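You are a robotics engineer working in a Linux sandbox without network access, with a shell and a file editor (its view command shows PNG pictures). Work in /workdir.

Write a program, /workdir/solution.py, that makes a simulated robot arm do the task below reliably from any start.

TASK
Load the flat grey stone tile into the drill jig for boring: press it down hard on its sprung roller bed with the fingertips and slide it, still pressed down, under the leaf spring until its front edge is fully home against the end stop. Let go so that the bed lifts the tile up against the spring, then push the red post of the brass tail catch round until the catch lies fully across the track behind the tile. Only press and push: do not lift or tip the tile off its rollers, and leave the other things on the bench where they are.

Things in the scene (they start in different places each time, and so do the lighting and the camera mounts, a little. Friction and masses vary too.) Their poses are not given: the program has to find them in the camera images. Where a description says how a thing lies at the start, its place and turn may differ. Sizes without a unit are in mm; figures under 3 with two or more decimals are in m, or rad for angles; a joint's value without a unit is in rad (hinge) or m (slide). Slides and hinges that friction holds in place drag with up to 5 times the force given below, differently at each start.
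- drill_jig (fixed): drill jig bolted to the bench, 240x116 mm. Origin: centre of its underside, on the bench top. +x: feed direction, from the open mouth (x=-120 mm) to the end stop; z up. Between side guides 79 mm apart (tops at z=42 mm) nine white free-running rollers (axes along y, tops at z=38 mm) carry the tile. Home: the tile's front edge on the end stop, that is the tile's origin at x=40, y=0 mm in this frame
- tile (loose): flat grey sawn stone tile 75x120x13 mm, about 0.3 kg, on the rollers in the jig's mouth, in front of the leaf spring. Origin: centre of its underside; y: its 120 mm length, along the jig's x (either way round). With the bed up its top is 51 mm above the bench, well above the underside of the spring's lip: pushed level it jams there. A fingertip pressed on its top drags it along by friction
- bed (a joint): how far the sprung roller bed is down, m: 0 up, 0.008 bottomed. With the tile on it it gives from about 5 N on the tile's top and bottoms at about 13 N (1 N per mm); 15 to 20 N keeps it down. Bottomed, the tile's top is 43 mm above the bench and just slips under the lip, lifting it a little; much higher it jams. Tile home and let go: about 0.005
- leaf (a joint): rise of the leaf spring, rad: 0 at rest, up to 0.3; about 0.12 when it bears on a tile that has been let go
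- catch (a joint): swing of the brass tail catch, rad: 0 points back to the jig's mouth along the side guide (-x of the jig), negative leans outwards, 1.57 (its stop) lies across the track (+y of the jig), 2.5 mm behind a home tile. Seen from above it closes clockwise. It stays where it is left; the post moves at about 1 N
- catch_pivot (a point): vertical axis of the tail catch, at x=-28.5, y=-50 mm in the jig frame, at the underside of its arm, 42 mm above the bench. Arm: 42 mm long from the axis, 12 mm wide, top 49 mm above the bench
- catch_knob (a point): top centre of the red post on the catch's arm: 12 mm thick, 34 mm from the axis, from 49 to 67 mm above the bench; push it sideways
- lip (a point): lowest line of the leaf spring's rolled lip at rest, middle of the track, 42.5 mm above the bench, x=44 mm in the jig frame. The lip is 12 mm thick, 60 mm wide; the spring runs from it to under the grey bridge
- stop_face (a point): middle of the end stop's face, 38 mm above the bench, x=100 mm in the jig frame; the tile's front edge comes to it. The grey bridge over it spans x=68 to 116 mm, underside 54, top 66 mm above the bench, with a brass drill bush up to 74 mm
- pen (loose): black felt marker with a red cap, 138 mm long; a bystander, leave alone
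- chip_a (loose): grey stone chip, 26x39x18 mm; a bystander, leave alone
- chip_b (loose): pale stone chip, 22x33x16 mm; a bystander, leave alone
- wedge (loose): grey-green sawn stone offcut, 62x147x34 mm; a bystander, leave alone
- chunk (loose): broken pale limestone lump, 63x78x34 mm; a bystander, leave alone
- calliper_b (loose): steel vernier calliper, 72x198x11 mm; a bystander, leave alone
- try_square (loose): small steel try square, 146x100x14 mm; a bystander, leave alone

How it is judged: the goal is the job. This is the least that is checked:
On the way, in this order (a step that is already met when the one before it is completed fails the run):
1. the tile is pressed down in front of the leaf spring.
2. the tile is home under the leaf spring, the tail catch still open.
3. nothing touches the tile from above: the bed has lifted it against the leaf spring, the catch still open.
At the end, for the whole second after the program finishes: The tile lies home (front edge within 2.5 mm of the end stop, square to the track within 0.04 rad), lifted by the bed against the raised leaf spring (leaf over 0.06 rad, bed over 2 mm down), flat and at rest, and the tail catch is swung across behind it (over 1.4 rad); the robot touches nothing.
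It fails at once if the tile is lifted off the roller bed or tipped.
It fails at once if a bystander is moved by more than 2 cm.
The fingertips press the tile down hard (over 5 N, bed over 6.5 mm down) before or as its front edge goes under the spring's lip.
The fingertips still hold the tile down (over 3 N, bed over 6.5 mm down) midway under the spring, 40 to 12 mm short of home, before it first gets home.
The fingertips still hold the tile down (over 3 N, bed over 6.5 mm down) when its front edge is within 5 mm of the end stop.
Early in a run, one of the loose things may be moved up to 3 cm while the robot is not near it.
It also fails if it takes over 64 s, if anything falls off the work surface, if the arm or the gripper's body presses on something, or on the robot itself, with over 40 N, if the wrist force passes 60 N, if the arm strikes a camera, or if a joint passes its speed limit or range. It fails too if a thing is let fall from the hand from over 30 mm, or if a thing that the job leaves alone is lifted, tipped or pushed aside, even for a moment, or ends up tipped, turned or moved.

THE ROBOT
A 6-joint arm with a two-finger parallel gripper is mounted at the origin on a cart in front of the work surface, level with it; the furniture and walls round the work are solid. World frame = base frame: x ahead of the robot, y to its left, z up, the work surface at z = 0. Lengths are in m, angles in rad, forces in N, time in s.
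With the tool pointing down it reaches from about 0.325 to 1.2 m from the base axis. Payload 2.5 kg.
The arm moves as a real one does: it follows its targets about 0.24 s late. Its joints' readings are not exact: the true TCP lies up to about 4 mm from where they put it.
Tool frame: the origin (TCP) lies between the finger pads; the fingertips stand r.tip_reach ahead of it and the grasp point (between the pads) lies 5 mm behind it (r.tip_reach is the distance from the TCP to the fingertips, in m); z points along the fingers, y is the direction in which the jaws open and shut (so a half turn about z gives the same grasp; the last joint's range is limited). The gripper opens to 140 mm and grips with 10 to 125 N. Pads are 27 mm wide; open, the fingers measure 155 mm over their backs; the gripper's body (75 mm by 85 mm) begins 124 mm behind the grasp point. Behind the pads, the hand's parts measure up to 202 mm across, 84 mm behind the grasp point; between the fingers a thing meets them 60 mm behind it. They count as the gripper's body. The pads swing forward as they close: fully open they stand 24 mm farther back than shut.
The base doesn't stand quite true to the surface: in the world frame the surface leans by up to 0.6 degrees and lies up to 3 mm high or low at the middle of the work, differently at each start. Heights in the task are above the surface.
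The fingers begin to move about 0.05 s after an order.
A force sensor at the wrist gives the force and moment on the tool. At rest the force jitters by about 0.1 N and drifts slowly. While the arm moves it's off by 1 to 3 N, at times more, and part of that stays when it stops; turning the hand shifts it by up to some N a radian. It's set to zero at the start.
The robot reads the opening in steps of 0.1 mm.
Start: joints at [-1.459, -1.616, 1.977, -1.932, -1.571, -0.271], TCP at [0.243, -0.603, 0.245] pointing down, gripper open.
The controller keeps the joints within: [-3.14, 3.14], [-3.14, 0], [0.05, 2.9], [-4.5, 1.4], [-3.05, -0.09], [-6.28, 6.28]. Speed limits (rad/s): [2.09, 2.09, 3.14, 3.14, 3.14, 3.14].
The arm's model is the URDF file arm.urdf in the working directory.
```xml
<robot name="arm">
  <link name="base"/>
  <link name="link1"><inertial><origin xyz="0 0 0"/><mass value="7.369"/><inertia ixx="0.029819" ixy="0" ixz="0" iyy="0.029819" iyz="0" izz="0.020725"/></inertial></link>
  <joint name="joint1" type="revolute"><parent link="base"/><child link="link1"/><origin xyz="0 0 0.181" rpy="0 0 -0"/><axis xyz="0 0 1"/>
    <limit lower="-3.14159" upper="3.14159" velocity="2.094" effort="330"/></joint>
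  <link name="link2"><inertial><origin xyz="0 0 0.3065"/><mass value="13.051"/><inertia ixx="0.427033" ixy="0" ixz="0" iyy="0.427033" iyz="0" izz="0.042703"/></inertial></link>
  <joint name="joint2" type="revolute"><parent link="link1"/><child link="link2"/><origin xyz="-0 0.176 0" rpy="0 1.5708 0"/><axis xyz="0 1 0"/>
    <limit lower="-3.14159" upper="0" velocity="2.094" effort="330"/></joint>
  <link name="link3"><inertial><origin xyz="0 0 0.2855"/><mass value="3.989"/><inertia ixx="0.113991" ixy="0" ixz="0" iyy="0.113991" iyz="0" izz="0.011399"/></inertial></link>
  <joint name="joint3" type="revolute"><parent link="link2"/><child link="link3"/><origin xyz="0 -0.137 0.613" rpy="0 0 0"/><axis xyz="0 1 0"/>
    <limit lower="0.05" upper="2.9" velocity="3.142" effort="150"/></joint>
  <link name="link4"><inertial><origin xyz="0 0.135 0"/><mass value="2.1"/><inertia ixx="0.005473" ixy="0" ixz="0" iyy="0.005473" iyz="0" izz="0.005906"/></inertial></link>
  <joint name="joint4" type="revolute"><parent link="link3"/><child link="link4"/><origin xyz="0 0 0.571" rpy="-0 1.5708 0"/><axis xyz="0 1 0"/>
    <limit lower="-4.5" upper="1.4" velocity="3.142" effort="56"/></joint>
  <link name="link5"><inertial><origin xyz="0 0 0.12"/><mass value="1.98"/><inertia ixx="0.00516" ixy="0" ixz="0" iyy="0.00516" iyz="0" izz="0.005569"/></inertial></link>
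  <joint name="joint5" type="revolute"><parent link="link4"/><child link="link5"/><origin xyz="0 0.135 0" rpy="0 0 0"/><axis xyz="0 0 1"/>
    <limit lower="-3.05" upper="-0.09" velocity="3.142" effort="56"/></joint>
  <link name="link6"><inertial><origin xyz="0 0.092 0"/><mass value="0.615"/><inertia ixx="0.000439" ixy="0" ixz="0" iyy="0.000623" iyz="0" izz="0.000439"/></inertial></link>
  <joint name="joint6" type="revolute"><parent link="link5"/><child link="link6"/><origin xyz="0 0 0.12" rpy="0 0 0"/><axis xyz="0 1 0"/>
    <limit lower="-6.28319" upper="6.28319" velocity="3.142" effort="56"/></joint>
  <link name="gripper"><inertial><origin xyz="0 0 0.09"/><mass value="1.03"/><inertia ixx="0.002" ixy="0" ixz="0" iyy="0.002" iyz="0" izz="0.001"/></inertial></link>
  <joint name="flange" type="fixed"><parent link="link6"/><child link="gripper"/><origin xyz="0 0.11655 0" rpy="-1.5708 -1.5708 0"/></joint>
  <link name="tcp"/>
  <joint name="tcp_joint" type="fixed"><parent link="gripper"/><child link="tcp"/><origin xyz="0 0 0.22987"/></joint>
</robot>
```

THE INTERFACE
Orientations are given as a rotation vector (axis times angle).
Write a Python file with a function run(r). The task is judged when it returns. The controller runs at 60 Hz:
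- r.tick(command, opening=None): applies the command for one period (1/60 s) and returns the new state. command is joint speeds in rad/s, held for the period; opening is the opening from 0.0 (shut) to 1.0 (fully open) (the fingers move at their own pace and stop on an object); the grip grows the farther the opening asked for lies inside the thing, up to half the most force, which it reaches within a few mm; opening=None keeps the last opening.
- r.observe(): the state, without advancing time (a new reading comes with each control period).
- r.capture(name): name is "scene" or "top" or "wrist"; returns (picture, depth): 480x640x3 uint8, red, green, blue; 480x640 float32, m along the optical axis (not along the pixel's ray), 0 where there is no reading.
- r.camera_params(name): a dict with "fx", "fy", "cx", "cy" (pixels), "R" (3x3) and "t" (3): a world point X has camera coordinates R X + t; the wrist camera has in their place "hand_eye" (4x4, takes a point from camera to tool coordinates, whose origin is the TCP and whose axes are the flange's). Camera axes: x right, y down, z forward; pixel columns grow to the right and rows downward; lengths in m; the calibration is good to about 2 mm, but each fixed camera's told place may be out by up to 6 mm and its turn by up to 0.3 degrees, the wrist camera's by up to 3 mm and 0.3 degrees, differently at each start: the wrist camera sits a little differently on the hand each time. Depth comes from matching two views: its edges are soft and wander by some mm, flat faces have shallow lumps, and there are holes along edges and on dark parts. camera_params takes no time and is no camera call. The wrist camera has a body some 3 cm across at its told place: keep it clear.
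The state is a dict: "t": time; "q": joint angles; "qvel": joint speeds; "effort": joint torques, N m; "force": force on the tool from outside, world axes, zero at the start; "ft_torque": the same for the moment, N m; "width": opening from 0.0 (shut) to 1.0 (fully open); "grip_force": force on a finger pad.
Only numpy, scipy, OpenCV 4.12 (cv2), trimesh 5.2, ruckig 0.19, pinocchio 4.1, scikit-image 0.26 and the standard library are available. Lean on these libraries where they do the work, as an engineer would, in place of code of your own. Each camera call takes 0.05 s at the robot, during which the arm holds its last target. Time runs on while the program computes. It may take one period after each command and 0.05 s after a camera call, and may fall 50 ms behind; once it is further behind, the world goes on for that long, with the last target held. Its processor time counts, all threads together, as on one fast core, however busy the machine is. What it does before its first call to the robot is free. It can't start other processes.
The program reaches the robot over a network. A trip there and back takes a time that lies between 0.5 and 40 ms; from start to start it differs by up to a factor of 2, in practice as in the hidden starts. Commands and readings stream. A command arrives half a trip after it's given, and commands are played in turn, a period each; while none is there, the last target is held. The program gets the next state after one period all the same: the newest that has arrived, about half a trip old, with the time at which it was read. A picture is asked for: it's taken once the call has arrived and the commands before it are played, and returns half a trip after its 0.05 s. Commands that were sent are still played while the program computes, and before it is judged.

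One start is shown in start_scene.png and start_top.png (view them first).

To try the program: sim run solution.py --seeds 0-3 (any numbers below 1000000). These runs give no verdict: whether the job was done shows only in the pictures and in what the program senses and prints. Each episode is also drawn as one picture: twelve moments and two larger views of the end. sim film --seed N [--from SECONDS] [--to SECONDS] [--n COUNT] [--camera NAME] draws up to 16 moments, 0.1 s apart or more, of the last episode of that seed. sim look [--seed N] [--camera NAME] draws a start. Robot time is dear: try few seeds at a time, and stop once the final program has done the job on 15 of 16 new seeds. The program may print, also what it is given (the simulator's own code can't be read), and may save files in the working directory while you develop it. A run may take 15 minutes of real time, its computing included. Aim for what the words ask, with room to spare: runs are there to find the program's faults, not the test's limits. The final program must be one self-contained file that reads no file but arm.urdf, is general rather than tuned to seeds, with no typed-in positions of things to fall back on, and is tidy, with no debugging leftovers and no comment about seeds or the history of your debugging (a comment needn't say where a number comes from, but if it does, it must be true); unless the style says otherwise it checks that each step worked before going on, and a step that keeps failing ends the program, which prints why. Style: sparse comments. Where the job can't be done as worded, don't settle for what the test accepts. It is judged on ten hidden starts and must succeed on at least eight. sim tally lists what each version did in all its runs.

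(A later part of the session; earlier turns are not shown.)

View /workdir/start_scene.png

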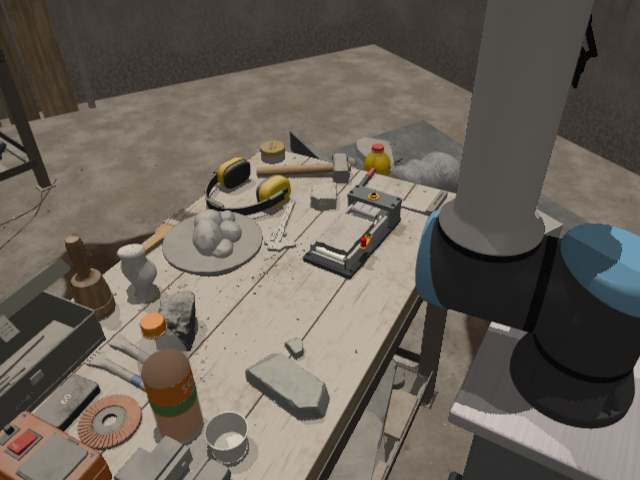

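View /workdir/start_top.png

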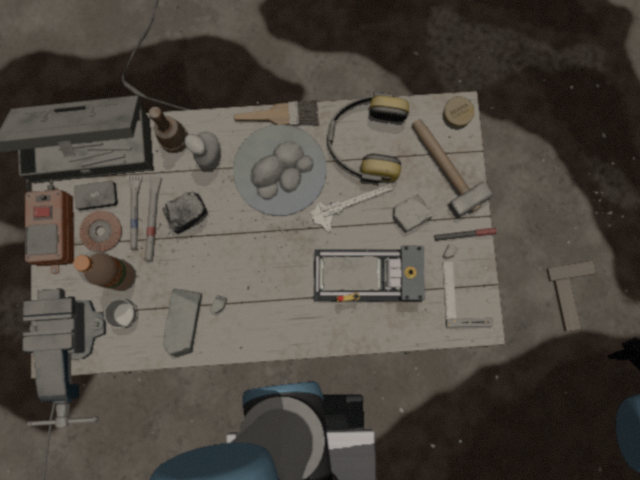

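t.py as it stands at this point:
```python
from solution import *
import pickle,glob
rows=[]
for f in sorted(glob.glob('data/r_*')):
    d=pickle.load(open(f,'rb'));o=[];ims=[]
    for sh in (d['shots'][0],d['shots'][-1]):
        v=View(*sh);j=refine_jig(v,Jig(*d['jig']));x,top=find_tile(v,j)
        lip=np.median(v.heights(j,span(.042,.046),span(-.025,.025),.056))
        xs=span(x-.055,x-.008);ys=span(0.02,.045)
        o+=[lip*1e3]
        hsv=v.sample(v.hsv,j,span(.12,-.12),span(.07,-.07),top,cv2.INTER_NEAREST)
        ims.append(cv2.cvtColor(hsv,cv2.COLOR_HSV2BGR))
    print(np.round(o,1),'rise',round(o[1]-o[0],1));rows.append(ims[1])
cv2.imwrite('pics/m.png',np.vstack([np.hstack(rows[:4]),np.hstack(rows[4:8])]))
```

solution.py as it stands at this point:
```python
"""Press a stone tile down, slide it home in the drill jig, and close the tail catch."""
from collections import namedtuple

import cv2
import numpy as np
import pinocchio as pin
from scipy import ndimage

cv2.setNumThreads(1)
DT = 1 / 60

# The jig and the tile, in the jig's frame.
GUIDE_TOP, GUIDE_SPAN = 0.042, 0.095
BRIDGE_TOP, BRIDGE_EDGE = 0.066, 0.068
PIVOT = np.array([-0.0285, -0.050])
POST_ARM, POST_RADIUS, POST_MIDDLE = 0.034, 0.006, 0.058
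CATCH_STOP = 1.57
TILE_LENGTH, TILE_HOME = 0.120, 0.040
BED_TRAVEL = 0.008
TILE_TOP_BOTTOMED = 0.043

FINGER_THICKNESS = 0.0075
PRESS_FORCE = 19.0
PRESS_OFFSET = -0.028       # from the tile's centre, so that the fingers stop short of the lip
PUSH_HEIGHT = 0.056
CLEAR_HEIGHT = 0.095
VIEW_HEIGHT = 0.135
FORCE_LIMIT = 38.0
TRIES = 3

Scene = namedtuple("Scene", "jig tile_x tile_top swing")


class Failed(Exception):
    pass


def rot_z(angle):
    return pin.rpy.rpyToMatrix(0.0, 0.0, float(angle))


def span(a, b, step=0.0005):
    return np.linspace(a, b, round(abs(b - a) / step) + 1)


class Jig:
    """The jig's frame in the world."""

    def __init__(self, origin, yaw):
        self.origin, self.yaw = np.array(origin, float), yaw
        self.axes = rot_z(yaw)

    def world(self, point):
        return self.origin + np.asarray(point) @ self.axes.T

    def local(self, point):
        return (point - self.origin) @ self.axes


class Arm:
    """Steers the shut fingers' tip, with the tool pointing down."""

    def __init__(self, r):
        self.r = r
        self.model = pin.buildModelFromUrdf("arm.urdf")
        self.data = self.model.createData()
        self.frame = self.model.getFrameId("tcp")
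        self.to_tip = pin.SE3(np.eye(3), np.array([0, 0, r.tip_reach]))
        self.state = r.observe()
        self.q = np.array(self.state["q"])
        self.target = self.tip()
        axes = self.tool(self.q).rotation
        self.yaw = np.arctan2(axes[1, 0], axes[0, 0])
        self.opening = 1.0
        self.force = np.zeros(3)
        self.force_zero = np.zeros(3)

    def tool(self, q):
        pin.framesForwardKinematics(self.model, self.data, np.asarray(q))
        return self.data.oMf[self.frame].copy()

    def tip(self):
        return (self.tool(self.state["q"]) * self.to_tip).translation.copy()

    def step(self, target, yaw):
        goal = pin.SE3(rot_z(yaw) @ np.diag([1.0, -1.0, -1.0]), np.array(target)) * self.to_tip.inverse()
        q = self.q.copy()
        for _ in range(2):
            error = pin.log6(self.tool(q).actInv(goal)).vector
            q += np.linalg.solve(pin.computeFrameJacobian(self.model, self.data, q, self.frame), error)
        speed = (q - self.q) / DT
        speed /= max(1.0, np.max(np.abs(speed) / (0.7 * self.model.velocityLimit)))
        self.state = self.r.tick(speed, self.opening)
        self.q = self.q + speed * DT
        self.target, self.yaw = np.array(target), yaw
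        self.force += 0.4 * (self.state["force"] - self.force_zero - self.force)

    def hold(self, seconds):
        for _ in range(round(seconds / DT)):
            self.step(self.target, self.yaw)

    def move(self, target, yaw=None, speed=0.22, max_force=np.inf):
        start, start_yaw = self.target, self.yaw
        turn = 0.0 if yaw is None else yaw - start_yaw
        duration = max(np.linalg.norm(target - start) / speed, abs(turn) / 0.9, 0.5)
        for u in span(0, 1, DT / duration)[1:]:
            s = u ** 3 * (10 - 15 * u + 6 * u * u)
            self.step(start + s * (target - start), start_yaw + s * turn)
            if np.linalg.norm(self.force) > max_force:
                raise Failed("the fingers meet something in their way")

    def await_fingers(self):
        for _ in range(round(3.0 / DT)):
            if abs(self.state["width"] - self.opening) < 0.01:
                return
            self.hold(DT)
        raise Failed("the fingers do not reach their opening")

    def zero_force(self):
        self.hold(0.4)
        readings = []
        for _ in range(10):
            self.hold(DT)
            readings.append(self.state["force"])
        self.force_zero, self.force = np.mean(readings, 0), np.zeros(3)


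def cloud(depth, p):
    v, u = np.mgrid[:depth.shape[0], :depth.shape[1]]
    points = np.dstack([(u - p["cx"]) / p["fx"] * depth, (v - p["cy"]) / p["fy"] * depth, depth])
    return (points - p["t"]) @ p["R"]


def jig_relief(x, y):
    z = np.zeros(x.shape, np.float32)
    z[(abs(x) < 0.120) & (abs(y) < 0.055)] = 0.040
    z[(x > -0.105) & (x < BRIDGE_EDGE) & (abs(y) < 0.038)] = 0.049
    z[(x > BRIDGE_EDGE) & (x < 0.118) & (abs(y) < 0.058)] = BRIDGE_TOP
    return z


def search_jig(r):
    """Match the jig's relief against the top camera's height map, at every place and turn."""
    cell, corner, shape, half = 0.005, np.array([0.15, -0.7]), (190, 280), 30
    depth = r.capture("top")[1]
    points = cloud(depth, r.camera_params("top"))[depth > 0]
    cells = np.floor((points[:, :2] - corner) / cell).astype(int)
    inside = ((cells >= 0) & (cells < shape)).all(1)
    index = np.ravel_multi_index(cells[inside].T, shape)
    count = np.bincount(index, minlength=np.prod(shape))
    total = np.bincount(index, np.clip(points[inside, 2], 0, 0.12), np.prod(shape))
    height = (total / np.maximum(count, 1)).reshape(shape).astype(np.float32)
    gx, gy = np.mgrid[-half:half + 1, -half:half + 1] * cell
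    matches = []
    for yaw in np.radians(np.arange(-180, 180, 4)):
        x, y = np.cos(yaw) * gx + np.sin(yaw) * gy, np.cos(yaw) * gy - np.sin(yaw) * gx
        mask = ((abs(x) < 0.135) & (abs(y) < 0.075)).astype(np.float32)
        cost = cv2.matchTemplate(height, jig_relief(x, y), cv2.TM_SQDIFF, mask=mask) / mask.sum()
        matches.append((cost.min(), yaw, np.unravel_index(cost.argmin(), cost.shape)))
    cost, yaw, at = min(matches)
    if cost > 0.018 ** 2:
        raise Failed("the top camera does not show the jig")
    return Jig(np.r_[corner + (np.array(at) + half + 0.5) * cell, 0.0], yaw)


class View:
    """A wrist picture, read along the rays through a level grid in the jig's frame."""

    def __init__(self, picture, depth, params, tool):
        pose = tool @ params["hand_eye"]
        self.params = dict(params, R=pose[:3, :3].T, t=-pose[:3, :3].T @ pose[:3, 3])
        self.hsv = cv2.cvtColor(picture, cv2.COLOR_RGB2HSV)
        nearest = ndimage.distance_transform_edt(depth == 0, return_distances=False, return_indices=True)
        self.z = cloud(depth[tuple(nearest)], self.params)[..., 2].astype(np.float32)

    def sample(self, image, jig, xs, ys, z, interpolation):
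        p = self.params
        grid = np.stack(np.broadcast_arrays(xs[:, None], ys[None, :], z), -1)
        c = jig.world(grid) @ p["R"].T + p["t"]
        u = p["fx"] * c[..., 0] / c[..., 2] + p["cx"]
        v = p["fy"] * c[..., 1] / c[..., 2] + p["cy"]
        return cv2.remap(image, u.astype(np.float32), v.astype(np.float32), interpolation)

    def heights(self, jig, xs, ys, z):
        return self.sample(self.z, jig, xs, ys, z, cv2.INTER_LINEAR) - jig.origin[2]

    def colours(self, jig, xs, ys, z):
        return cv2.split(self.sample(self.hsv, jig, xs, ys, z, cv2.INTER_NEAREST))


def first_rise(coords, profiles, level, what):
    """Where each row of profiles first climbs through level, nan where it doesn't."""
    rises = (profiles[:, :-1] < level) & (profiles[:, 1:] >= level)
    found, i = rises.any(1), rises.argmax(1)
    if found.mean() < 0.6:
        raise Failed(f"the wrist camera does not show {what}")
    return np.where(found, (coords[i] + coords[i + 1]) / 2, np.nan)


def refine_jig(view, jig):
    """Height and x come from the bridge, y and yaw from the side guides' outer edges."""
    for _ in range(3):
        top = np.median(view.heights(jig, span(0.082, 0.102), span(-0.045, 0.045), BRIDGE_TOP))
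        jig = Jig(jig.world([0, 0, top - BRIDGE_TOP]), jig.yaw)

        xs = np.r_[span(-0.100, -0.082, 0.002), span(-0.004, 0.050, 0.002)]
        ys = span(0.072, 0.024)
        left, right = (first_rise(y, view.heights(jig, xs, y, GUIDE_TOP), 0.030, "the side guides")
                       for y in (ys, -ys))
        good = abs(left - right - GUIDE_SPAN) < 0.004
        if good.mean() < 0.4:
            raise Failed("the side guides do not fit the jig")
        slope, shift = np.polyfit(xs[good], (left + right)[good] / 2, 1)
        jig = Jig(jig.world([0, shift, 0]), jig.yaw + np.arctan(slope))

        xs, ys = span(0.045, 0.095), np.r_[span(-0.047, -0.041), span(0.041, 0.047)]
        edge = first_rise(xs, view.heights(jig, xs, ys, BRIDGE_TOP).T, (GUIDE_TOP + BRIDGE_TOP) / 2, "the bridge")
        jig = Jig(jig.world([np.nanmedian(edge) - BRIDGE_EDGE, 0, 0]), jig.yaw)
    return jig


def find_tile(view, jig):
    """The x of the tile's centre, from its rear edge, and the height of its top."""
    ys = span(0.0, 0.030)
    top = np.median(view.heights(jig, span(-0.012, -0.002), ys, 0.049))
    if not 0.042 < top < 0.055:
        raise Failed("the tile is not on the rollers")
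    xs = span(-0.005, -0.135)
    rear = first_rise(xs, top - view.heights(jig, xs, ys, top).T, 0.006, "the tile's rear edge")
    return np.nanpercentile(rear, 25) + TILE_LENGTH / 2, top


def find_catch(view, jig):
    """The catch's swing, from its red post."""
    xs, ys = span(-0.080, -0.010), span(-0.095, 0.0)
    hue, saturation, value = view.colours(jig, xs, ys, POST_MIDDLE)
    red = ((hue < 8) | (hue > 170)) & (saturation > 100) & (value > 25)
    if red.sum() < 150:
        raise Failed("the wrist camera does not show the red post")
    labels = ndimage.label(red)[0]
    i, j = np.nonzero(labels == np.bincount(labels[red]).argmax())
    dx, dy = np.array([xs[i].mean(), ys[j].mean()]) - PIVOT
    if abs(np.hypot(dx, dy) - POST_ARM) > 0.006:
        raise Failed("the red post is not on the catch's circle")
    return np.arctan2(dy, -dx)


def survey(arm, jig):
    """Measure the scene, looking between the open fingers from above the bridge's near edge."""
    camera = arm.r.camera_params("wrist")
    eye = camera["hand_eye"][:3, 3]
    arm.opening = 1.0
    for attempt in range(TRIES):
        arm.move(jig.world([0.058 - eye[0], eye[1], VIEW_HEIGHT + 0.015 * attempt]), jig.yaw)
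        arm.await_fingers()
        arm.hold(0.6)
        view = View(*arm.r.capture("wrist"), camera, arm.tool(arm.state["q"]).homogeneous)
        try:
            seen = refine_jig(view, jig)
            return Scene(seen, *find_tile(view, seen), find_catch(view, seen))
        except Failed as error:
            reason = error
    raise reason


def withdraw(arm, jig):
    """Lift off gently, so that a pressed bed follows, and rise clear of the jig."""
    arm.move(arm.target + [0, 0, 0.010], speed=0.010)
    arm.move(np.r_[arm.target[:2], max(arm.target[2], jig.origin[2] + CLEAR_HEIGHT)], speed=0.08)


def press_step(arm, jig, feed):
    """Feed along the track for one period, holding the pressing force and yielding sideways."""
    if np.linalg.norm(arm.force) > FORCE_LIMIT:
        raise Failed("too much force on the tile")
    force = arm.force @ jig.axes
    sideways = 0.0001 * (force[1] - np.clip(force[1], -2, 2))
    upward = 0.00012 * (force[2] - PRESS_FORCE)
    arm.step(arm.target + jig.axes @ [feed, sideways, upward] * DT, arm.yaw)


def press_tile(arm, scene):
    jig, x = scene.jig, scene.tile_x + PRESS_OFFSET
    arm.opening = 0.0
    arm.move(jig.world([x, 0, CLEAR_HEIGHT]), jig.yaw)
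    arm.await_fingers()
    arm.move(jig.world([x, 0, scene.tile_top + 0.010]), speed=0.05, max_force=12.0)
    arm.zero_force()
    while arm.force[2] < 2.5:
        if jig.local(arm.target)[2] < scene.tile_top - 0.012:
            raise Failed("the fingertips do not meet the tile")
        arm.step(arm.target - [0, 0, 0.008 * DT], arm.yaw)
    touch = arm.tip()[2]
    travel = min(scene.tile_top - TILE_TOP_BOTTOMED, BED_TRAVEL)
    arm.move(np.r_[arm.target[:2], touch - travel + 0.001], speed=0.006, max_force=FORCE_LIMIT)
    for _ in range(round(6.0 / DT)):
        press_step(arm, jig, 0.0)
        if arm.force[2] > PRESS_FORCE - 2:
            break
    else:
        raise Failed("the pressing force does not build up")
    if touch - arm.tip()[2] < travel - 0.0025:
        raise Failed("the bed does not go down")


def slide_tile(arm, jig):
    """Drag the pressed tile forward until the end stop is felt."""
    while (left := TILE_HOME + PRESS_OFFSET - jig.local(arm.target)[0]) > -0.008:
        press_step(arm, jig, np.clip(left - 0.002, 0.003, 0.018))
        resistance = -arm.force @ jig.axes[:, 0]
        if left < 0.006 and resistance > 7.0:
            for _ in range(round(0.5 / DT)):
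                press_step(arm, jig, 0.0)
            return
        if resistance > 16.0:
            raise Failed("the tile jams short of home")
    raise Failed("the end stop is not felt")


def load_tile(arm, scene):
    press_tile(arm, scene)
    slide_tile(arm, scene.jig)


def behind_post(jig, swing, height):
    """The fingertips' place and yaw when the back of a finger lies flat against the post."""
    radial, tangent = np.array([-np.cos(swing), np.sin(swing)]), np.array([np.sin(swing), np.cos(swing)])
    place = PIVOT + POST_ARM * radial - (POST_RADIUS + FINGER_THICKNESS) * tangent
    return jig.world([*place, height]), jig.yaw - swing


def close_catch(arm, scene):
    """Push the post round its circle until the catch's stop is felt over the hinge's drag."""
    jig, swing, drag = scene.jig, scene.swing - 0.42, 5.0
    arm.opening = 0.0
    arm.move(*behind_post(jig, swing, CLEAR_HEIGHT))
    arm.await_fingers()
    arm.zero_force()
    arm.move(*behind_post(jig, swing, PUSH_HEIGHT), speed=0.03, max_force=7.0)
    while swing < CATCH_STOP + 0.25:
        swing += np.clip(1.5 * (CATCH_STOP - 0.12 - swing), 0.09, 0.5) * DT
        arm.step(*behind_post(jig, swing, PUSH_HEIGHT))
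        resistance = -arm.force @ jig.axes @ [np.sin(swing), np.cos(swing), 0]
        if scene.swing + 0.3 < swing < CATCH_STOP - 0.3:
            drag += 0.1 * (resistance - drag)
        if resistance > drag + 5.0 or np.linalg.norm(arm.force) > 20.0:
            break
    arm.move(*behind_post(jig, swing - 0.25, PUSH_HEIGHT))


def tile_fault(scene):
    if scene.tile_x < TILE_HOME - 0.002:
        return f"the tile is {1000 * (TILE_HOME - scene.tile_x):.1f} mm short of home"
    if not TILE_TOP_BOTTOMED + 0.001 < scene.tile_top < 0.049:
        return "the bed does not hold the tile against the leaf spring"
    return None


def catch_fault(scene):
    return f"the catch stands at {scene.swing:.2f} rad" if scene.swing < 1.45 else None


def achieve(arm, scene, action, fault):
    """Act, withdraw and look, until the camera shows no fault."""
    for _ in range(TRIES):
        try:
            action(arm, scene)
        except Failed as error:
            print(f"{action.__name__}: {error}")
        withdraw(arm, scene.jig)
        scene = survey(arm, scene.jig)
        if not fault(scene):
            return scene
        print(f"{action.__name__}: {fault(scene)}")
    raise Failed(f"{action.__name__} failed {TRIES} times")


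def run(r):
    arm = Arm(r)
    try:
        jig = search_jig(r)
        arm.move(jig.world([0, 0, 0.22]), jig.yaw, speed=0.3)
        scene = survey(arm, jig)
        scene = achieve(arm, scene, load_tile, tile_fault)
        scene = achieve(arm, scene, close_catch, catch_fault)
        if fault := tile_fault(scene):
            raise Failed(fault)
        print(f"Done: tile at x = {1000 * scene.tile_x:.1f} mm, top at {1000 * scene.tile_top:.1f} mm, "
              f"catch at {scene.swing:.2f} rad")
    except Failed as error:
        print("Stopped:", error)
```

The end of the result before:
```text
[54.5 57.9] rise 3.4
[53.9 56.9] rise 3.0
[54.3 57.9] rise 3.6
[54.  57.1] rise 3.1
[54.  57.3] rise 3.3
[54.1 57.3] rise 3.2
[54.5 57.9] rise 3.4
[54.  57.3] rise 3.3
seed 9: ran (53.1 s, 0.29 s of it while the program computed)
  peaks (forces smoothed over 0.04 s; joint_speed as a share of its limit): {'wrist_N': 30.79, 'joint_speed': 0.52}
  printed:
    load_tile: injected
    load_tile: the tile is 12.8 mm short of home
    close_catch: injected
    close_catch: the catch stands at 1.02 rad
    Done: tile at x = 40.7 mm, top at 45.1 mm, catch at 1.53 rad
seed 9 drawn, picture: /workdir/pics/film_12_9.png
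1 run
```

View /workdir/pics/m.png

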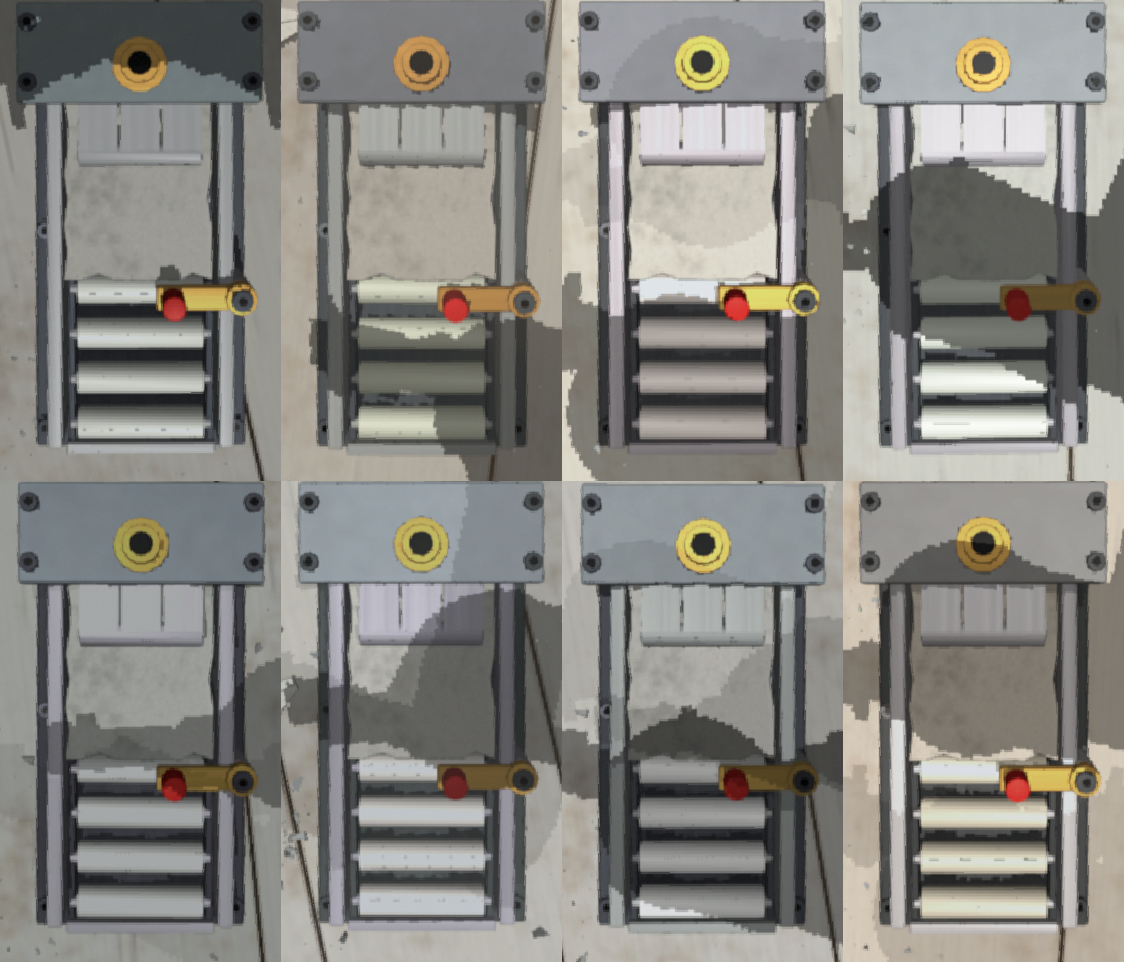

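```bash
cd /workdir; sim run solution.py --seeds 100-107 | grep -v drawn; sim run solution.py --seeds 108-115 | grep -v drawn; sim tally; ls -t pics | head -17
```

```text
seed 100: ran (37.39 s, 0.32 s of it while the program computed)
  peaks (forces smoothed over 0.04 s; joint_speed as a share of its limit): {'wrist_N': 28.17, 'joint_speed': 0.52}
  printed:
    Done: tile at x = 41.7 mm, top at 45.6 mm, catch at 1.58 rad
seed 101: ran (36.68 s, 0.31 s of it while the program computed)
  peaks (forces smoothed over 0.04 s; joint_speed as a share of its limit): {'wrist_N': 29.53, 'joint_speed': 0.52}
  printed:
    Done: tile at x = 40.2 mm, top at 45.3 mm, catch at 1.56 rad
seed 102: ran (35.12 s, 0.31 s of it while the program computed)
  peaks (forces smoothed over 0.04 s; joint_speed as a share of its limit): {'wrist_N': 26.09, 'joint_speed': 0.52}
  printed:
    Done: tile at x = 40.7 mm, top at 46.3 mm, catch at 1.55 rad
seed 103: ran (36.35 s, 0.3 s of it while the program computed)
  peaks (forces smoothed over 0.04 s; joint_speed as a share of its limit): {'wrist_N': 31.95, 'joint_speed': 0.52}
  printed:
    Done: tile at x = 40.7 mm, top at 46.2 mm, catch at 1.53 rad
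seed 104: ran (36.93 s, 0.32 s of it while the program computed)
  peaks (forces smoothed over 0.04 s; joint_speed as a share of its limit): {'wrist_N': 25.81, 'joint_speed': 0.53}
  printed:
    Done: tile at x = 40.7 mm, top at 45.7 mm, catch at 1.57 rad
seed 105: ran (35.93 s, 0.33 s of it while the program computed)
  peaks (forces smoothed over 0.04 s; joint_speed as a share of its limit): {'wrist_N': 28.45, 'joint_speed': 0.52}
  printed:
    Done: tile at x = 40.2 mm, top at 45.1 mm, catch at 1.55 rad
seed 106: ran (35.9 s, 0.3 s of it while the program computed)
  peaks (forces smoothed over 0.04 s; joint_speed as a share of its limit): {'wrist_N': 29.77, 'joint_speed': 0.52}
  printed:
    Done: tile at x = 41.7 mm, top at 46.5 mm, catch at 1.53 rad
seed 107: ran (36.39 s, 0.32 s of it while the program computed)
  peaks (forces smoothed over 0.04 s; joint_speed as a share of its limit): {'wrist_N': 29.02, 'joint_speed': 0.51}
  printed:
    Done: tile at x = 40.7 mm, top at 44.9 mm, catch at 1.54 rad
8 run
seed 108: ran (36.78 s, 0.32 s of it while the program computed)
  peaks (forces smoothed over 0.04 s; joint_speed as a share of its limit): {'wrist_N': 24.65, 'joint_speed': 0.53}
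  printed:
    Done: tile at x = 39.7 mm, top at 46.3 mm, catch at 1.52 rad
seed 109: ran (36.66 s, 0.33 s of it while the program computed)
  peaks (forces smoothed over 0.04 s; joint_speed as a share of its limit): {'wrist_N': 29.02, 'joint_speed': 0.52}
  printed:
    Done: tile at x = 40.2 mm, top at 44.3 mm, catch at 1.59 rad
seed 110: ran (37.89 s, 0.33 s of it while the program computed)
  peaks (forces smoothed over 0.04 s; joint_speed as a share of its limit): {'wrist_N': 26.92, 'joint_speed': 0.53}
  printed:
    Done: tile at x = 40.2 mm, top at 45.4 mm, catch at 1.57 rad
seed 111: ran (36.66 s, 0.32 s of it while the program computed)
  peaks (forces smoothed over 0.04 s; joint_speed as a share of its limit): {'wrist_N': 31.4, 'joint_speed': 0.52}
  printed:
    Done: tile at x = 40.7 mm, top at 44.8 mm, catch at 1.59 rad
seed 112: ran (37.55 s, 0.37 s of it while the program computed)
  peaks (forces smoothed over 0.04 s; joint_speed as a share of its limit): {'wrist_N': 27.96, 'joint_speed': 0.52}
  printed:
    Done: tile at x = 41.2 mm, top at 45.3 mm, catch at 1.56 rad
seed 113: ran (34.74 s, 0.38 s of it while the program computed)
  peaks (forces smoothed over 0.04 s; joint_speed as a share of its limit): {'wrist_N': 30.77, 'joint_speed': 0.51}
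  printed:
    Done: tile at x = 40.7 mm, top at 45.3 mm, catch at 1.56 rad
seed 114: ran (35.88 s, 0.34 s of it while the program computed)
  peaks (forces smoothed over 0.04 s; joint_speed as a share of its limit): {'wrist_N': 31.02, 'joint_speed': 0.52}
  printed:
    Done: tile at x = 40.7 mm, top at 44.6 mm, catch at 1.56 rad
seed 115: ran (36.96 s, 0.32 s of it while the program computed)
  peaks (forces smoothed over 0.04 s; joint_speed as a share of its limit): {'wrist_N': 30.5, 'joint_speed': 0.52}
  printed:
    Done: tile at x = 40.7 mm, top at 44.8 mm, catch at 1.58 rad
8 run
version 1, probe0.py: 1 runs, on seeds 1; peak wrist force 0 N, highest fall 0 mm, largest shift of a thing to be left alone 0 mm
version 2, probe1.py: 2 runs, on seeds 1-2; peak wrist force 1 N, highest fall 0 mm, largest shift of a thing to be left alone 0 mm
version 3, dbg.py: 2 runs, on seeds 1-2; peak wrist force 41 N, highest fall 0 mm, largest shift of a thing to be left alone 0 mm
version 4, dbg.py: 6 runs, on seeds 3-8; peak wrist force 29 N, highest fall 0 mm, largest shift of a thing to be left alone 0 mm
version 5, inj.py: 1 runs, on seeds 9; peak wrist force 31 N, highest fall 0 mm, largest shift of a thing to be left alone 0 mm
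version 6, solution.py as it stands: 16 runs, on seeds 100-115; peak wrist force 32 N, highest fall 0 mm, largest shift of a thing to be left alone 0 mm
film_28_115.png
film_28_114.png
film_28_113.png
film_28_112.png
film_28_111.png
film_28_110.png
film_28_109.png
film_28_108.png
film_20_107.png
film_20_106.png
film_20_105.png
film_20_104.png
film_20_103.png
film_20_102.png
film_20_101.png
film_20_100.png
film_12_9.png
```

```bash
cd /workdir; cat solution.py dbg_tail.py > dbg.py; sim run dbg.py --seeds 109 | grep -v drawn; cat > t.py <<'E'
from solution import *
import pickle,glob
for f in sorted(glob.glob('data/r_*')):
    d=pickle.load(open(f,'rb'));o=[];l=[]
    for sh in d['shots']:
        v=View(*sh);j=refine_jig(v,Jig(*d['jig']));x,top=find_tile(v,j)
        g=np.median(v.heights(j,span(-.012,.03),np.r_[span(.042,.045),span(-.042,-.045)],.042))
        l.append(np.median(v.heights(j,span(.042,.046),span(-.025,.025),.056)))
        o+=[top*1e3,(top-g+.042)*1e3]
    print(np.round(o,1),'lip rise %.1f'%((l[-1]-l[0])*1e3))
E
python t.py; python -c "
import cv2,glob,numpy as np
I=[cv2.imread(f)[675:1030,130:470] for f in sorted(glob.glob('pics/film_2[08]_1??.png'))]
cv2.imwrite('pics/m.png',np.vstack([np.hstack(I[i:i+4]) for i in range(0,16,4)]))"
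```

View /workdir/pics/m.png

```text
seed 109: ran (36.66 s, 0.33 s of it while the program computed)
  peaks (forces smoothed over 0.04 s; joint_speed as a share of its limit): {'wrist_N': 29.02, 'joint_speed': 0.52}
  printed:
      3.4 survey [470.7 -75.4   7.5] -1.6294 tile -39.3 top 49.8 swing -0.087
     21.6 survey [470.9 -73.6   7.4] -1.6316 tile 40.2 top 44.3 swing -0.100
     35.3 survey [470.8 -73.9   7.4] -1.6305 tile 40.2 top 44.3 swing 1.594
    Done: tile at x = 40.2 mm, top at 44.3 mm, catch at 1.59 rad
1 run
[51.6 51.5 46.5 46.4 46.5 46.3] lip rise 3.4
[50.9 51.2 45.2 45.4 45.2 45.5] lip rise 3.0
[51.6 51.3 46.8 46.5 46.8 46.4] lip rise 3.6
[51.1 51.5 45.9 46.2 45.9 46.1] lip rise 3.1
[51.  51.2 45.9 46.2 45.8 46.2] lip rise 3.3
[50.8 51.1 45.8 46.1 45.8 46.3] lip rise 3.2
[52.1 51.4 47.  46.2 47.  46.2] lip rise 3.4
[50.8 51.1 45.5 45.9 45.4 45.8] lip rise 3.3
[49.8 51.1 44.3 45.6 44.4 45.6] lip rise 2.9
```

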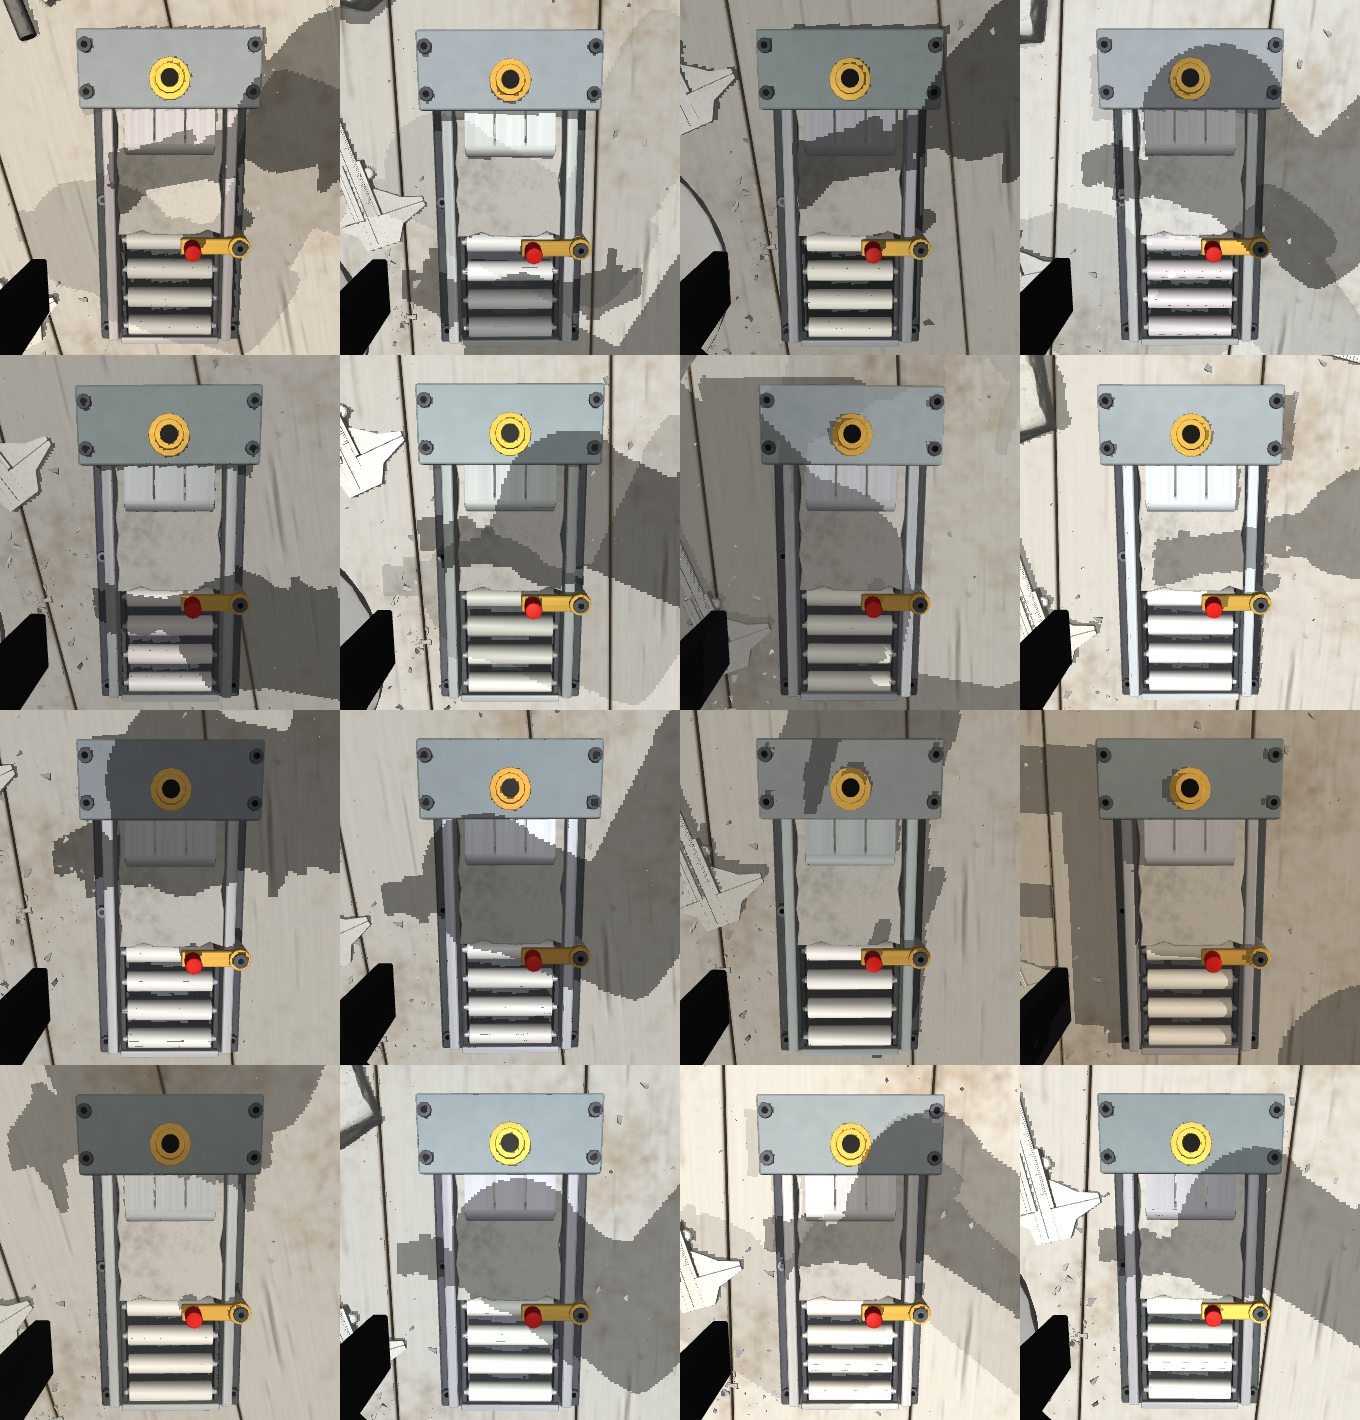

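```bash
cd /workdir; python - <<'E'
s=open('solution.py').read()
s=s.replace('''"""Height and x come from the bridge, y and yaw from the side guides' outer edges."""
    for _ in range(3):
        top = np.median(view.heights(jig, span(0.082, 0.102), span(-0.045, 0.045), BRIDGE_TOP))
        jig = Jig(jig.world([0, 0, top - BRIDGE_TOP]), jig.yaw)

''','''"""Take x from the bridge's near edge, and y, yaw and height from the side guides."""
    top = np.median(view.heights(jig, span(0.082, 0.102), span(-0.045, 0.045), BRIDGE_TOP))
    jig = Jig(jig.world([0, 0, top - BRIDGE_TOP]), jig.yaw)
    for _ in range(3):
''').replace('''        jig = Jig(jig.world([np.nanmedian(edge) - BRIDGE_EDGE, 0, 0]), jig.yaw)
    return jig
''','''        jig = Jig(jig.world([np.nanmedian(edge) - BRIDGE_EDGE, 0, 0]), jig.yaw)
    ys = np.r_[span(-0.045, -0.042), span(0.042, 0.045)]
    top = np.median(view.heights(jig, span(-0.012, 0.030), ys, GUIDE_TOP))
    return Jig(jig.world([0, 0, top - GUIDE_TOP]), jig.yaw)
''')
open('solution.py','w').write(s)
E
python t.py && sim run solution.py --seeds 200-207 | grep -v -e drawn -e printed; sim run solution.py --seeds 208-215 | grep -v -e drawn -e printed; sim tally | tail -1
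python -c "
import cv2,glob,numpy as np
I=[cv2.imread(f)[675:1030,130:470] for f in sorted(glob.glob('pics/film_*_2??.png'))]
cv2.imwrite('pics/m.png',np.vstack([np.hstack(I[i:i+4]) for i in range(0,16,4)]))"; sed -n 1,35p solution.py
```

View /workdir/pics/m.png

```text
[51.5 51.5 46.4 46.4 46.3 46.3] lip rise 3.3
[51.3 51.2 45.4 45.4 45.5 45.5] lip rise 3.0
[51.3 51.3 46.5 46.5 46.4 46.5] lip rise 3.4
[51.5 51.5 46.2 46.2 46.1 46.1] lip rise 2.9
[51.2 51.2 46.2 46.1 46.2 46.1] lip rise 3.4
[51.1 51.1 46.1 46.1 46.3 46.2] lip rise 3.4
[51.4 51.4 46.2 46.2 46.2 46.3] lip rise 3.3
[51.1 51.1 45.9 45.9 45.8 45.8] lip rise 3.3
[51.1 51.1 45.6 45.5 45.6 45.5] lip rise 2.7
seed 200: ran (36.67 s, 0.34 s of it while the program computed)
  peaks (forces smoothed over 0.04 s; joint_speed as a share of its limit): {'wrist_N': 26.51, 'joint_speed': 0.53}
    Done: tile at x = 41.2 mm, top at 46.2 mm, catch at 1.57 rad
seed 201: ran (35.76 s, 0.31 s of it while the program computed)
  peaks (forces smoothed over 0.04 s; joint_speed as a share of its limit): {'wrist_N': 28.35, 'joint_speed': 0.52}
    Done: tile at x = 40.2 mm, top at 46.5 mm, catch at 1.55 rad
seed 202: ran (36.78 s, 0.35 s of it while the program computed)
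  peaks (forces smoothed over 0.04 s; joint_speed as a share of its limit): {'wrist_N': 31.47, 'joint_speed': 0.52}
    Done: tile at x = 40.7 mm, top at 45.8 mm, catch at 1.56 rad
seed 203: ran (35.59 s, 0.31 s of it while the program computed)
  peaks (forces smoothed over 0.04 s; joint_speed as a share of its limit): {'wrist_N': 29.46, 'joint_speed': 0.52}
    Done: tile at x = 39.7 mm, top at 45.9 mm, catch at 1.55 rad
seed 204: ran (36.36 s, 0.32 s of it while the program computed)
  peaks (forces smoothed over 0.04 s; joint_speed as a share of its limit): {'wrist_N': 26.7, 'joint_speed': 0.52}
    Done: tile at x = 40.7 mm, top at 46.0 mm, catch at 1.57 rad
seed 205: ran (35.88 s, 0.29 s of it while the program computed)
  peaks (forces smoothed over 0.04 s; joint_speed as a share of its limit): {'wrist_N': 27.33, 'joint_speed': 0.52}
    Done: tile at x = 39.7 mm, top at 46.2 mm, catch at 1.55 rad
seed 206: ran (34.62 s, 0.31 s of it while the program computed)
  peaks (forces smoothed over 0.04 s; joint_speed as a share of its limit): {'wrist_N': 26.03, 'joint_speed': 0.53}
    Done: tile at x = 41.2 mm, top at 46.3 mm, catch at 1.58 rad
seed 207: ran (34.88 s, 0.33 s of it while the program computed)
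  peaks (forces smoothed over 0.04 s; joint_speed as a share of its limit): {'wrist_N': 28.67, 'joint_speed': 0.52}
    Done: tile at x = 41.2 mm, top at 46.2 mm, catch at 1.57 rad
8 run
seed 208: ran (35.08 s, 0.33 s of it while the program computed)
  peaks (forces smoothed over 0.04 s; joint_speed as a share of its limit): {'wrist_N': 27.26, 'joint_speed': 0.52}
    Done: tile at x = 40.7 mm, top at 45.9 mm, catch at 1.57 rad
seed 209: ran (36.58 s, 0.34 s of it while the program computed)
  peaks (forces smoothed over 0.04 s; joint_speed as a share of its limit): {'wrist_N': 25.12, 'joint_speed': 0.53}
    Done: tile at x = 39.2 mm, top at 45.7 mm, catch at 1.53 rad
seed 210: ran (36.83 s, 0.34 s of it while the program computed)
  peaks (forces smoothed over 0.04 s; joint_speed as a share of its limit): {'wrist_N': 29.58, 'joint_speed': 0.52}
    Done: tile at x = 40.7 mm, top at 46.1 mm, catch at 1.57 rad
seed 211: ran (36.18 s, 0.34 s of it while the program computed)
  peaks (forces smoothed over 0.04 s; joint_speed as a share of its limit): {'wrist_N': 27.71, 'joint_speed': 0.52}
    Done: tile at x = 40.2 mm, top at 45.9 mm, catch at 1.55 rad
seed 212: ran (37.53 s, 0.33 s of it while the program computed)
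  peaks (forces smoothed over 0.04 s; joint_speed as a share of its limit): {'wrist_N': 29.96, 'joint_speed': 0.52}
    Done: tile at x = 39.7 mm, top at 45.9 mm, catch at 1.55 rad
seed 213: ran (37.63 s, 0.33 s of it while the program computed)
  peaks (forces smoothed over 0.04 s; joint_speed as a share of its limit): {'wrist_N': 25.59, 'joint_speed': 0.53}
    Done: tile at x = 40.2 mm, top at 46.3 mm, catch at 1.55 rad
seed 214: ran (35.53 s, 0.32 s of it while the program computed)
  peaks (forces smoothed over 0.04 s; joint_speed as a share of its limit): {'wrist_N': 31.75, 'joint_speed': 0.52}
    Done: tile at x = 40.7 mm, top at 45.8 mm, catch at 1.57 rad
seed 215: ran (35.13 s, 0.28 s of it while the program computed)
  peaks (forces smoothed over 0.04 s; joint_speed as a share of its limit): {'wrist_N': 30.94, 'joint_speed': 0.52}
    Done: tile at x = 39.2 mm, top at 46.1 mm, catch at 1.53 rad
8 run
version 8, solution.py as it stands: 16 runs, on seeds 200-215; peak wrist force 32 N, highest fall 0 mm, largest shift of a thing to be left alone 0 mm
"""Press a stone tile down, slide it home in the drill jig, and close the tail catch."""
from collections import namedtuple

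import cv2
import numpy as np
import pinocchio as pin
from scipy import ndimage

cv2.setNumThreads(1)
DT = 1 / 60

# The jig and the tile, in the jig's frame.
GUIDE_TOP, GUIDE_SPAN = 0.042, 0.095
BRIDGE_TOP, BRIDGE_EDGE = 0.066, 0.068
PIVOT = np.array([-0.0285, -0.050])
POST_ARM, POST_RADIUS, POST_MIDDLE = 0.034, 0.006, 0.058
CATCH_STOP = 1.57
TILE_LENGTH, TILE_HOME = 0.120, 0.040
BED_TRAVEL = 0.008
TILE_TOP_BOTTOMED = 0.043

FINGER_THICKNESS = 0.0075
PRESS_FORCE = 19.0
PRESS_OFFSET = -0.028       # from the tile's centre, so that the fingers stop short of the lip
PUSH_HEIGHT = 0.056
CLEAR_HEIGHT = 0.095
VIEW_HEIGHT = 0.135
FORCE_LIMIT = 38.0
TRIES = 3

Scene = namedtuple("Scene", "jig tile_x tile_top swing")


class Failed(Exception):
    pass
```

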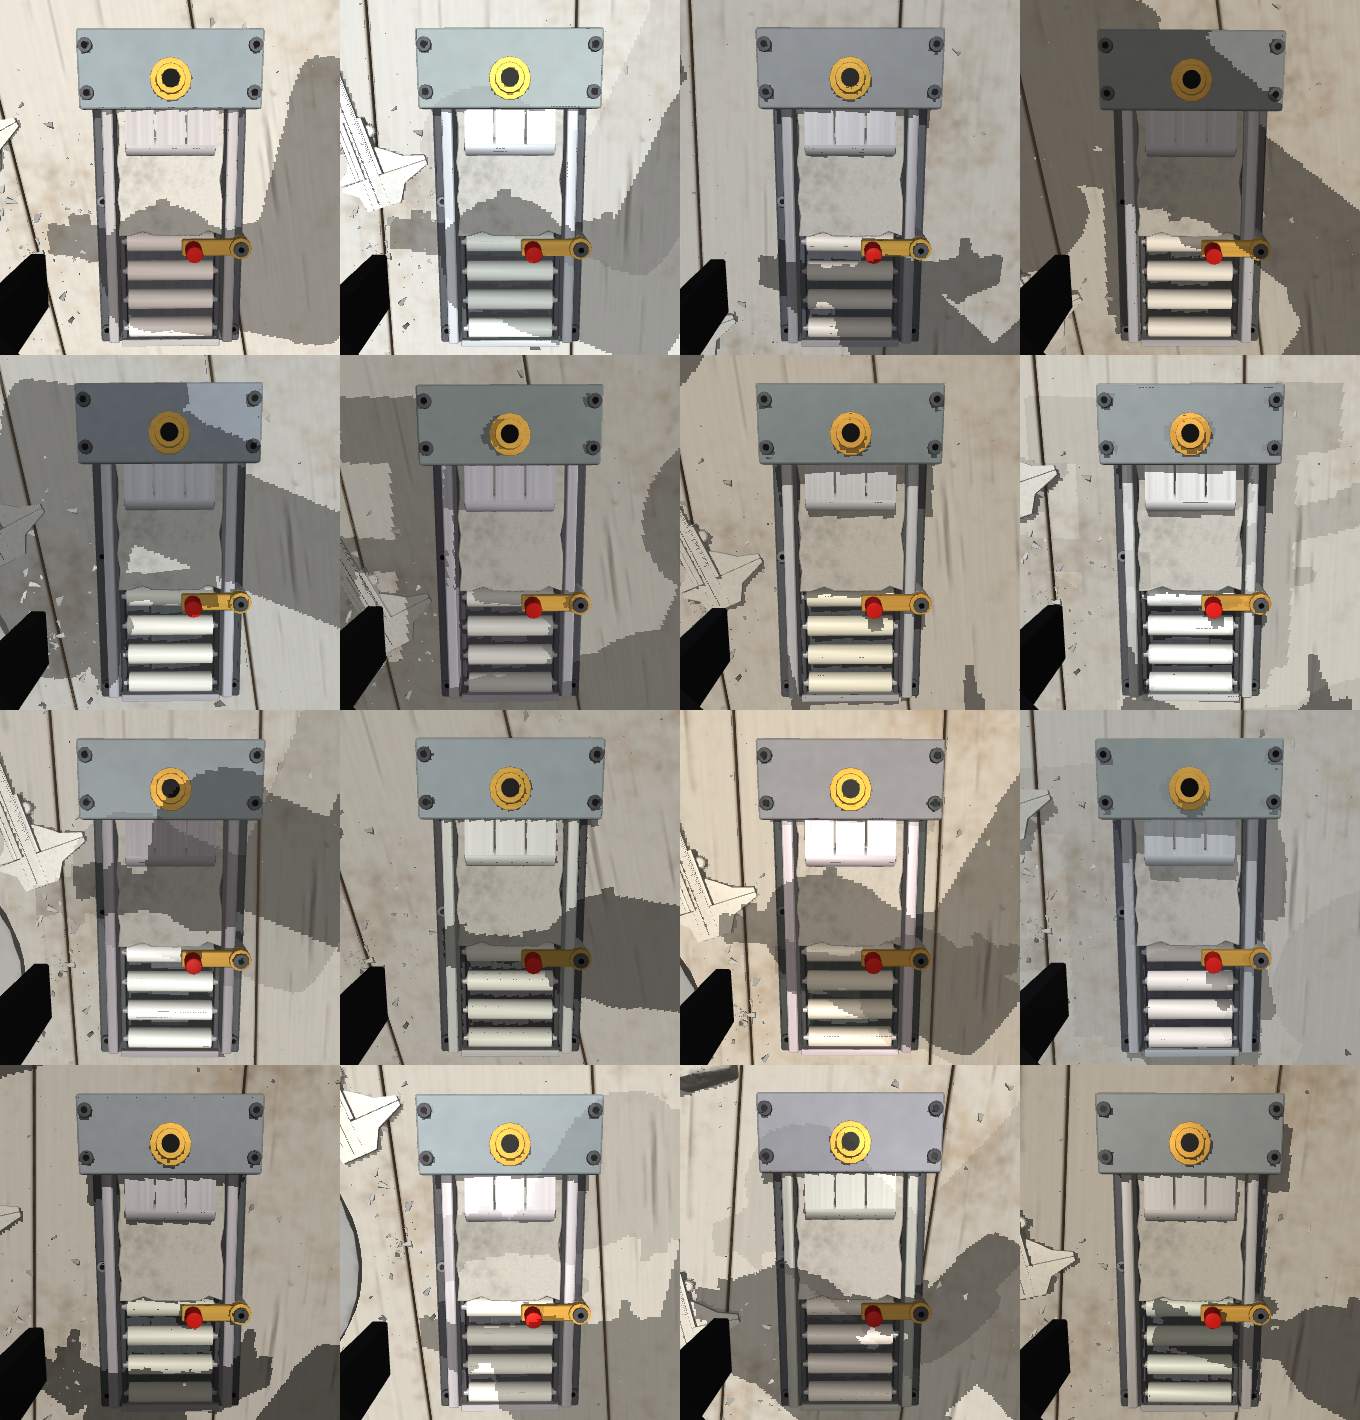

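```bash
cd /workdir; rm -rf base.py vis.py t.py v?.py probe?.py dbg*.py inj.py plot.py data __pycache__; ls
```

```text
arm.urdf
pics
solution.py
start_scene.png
start_top.png
```

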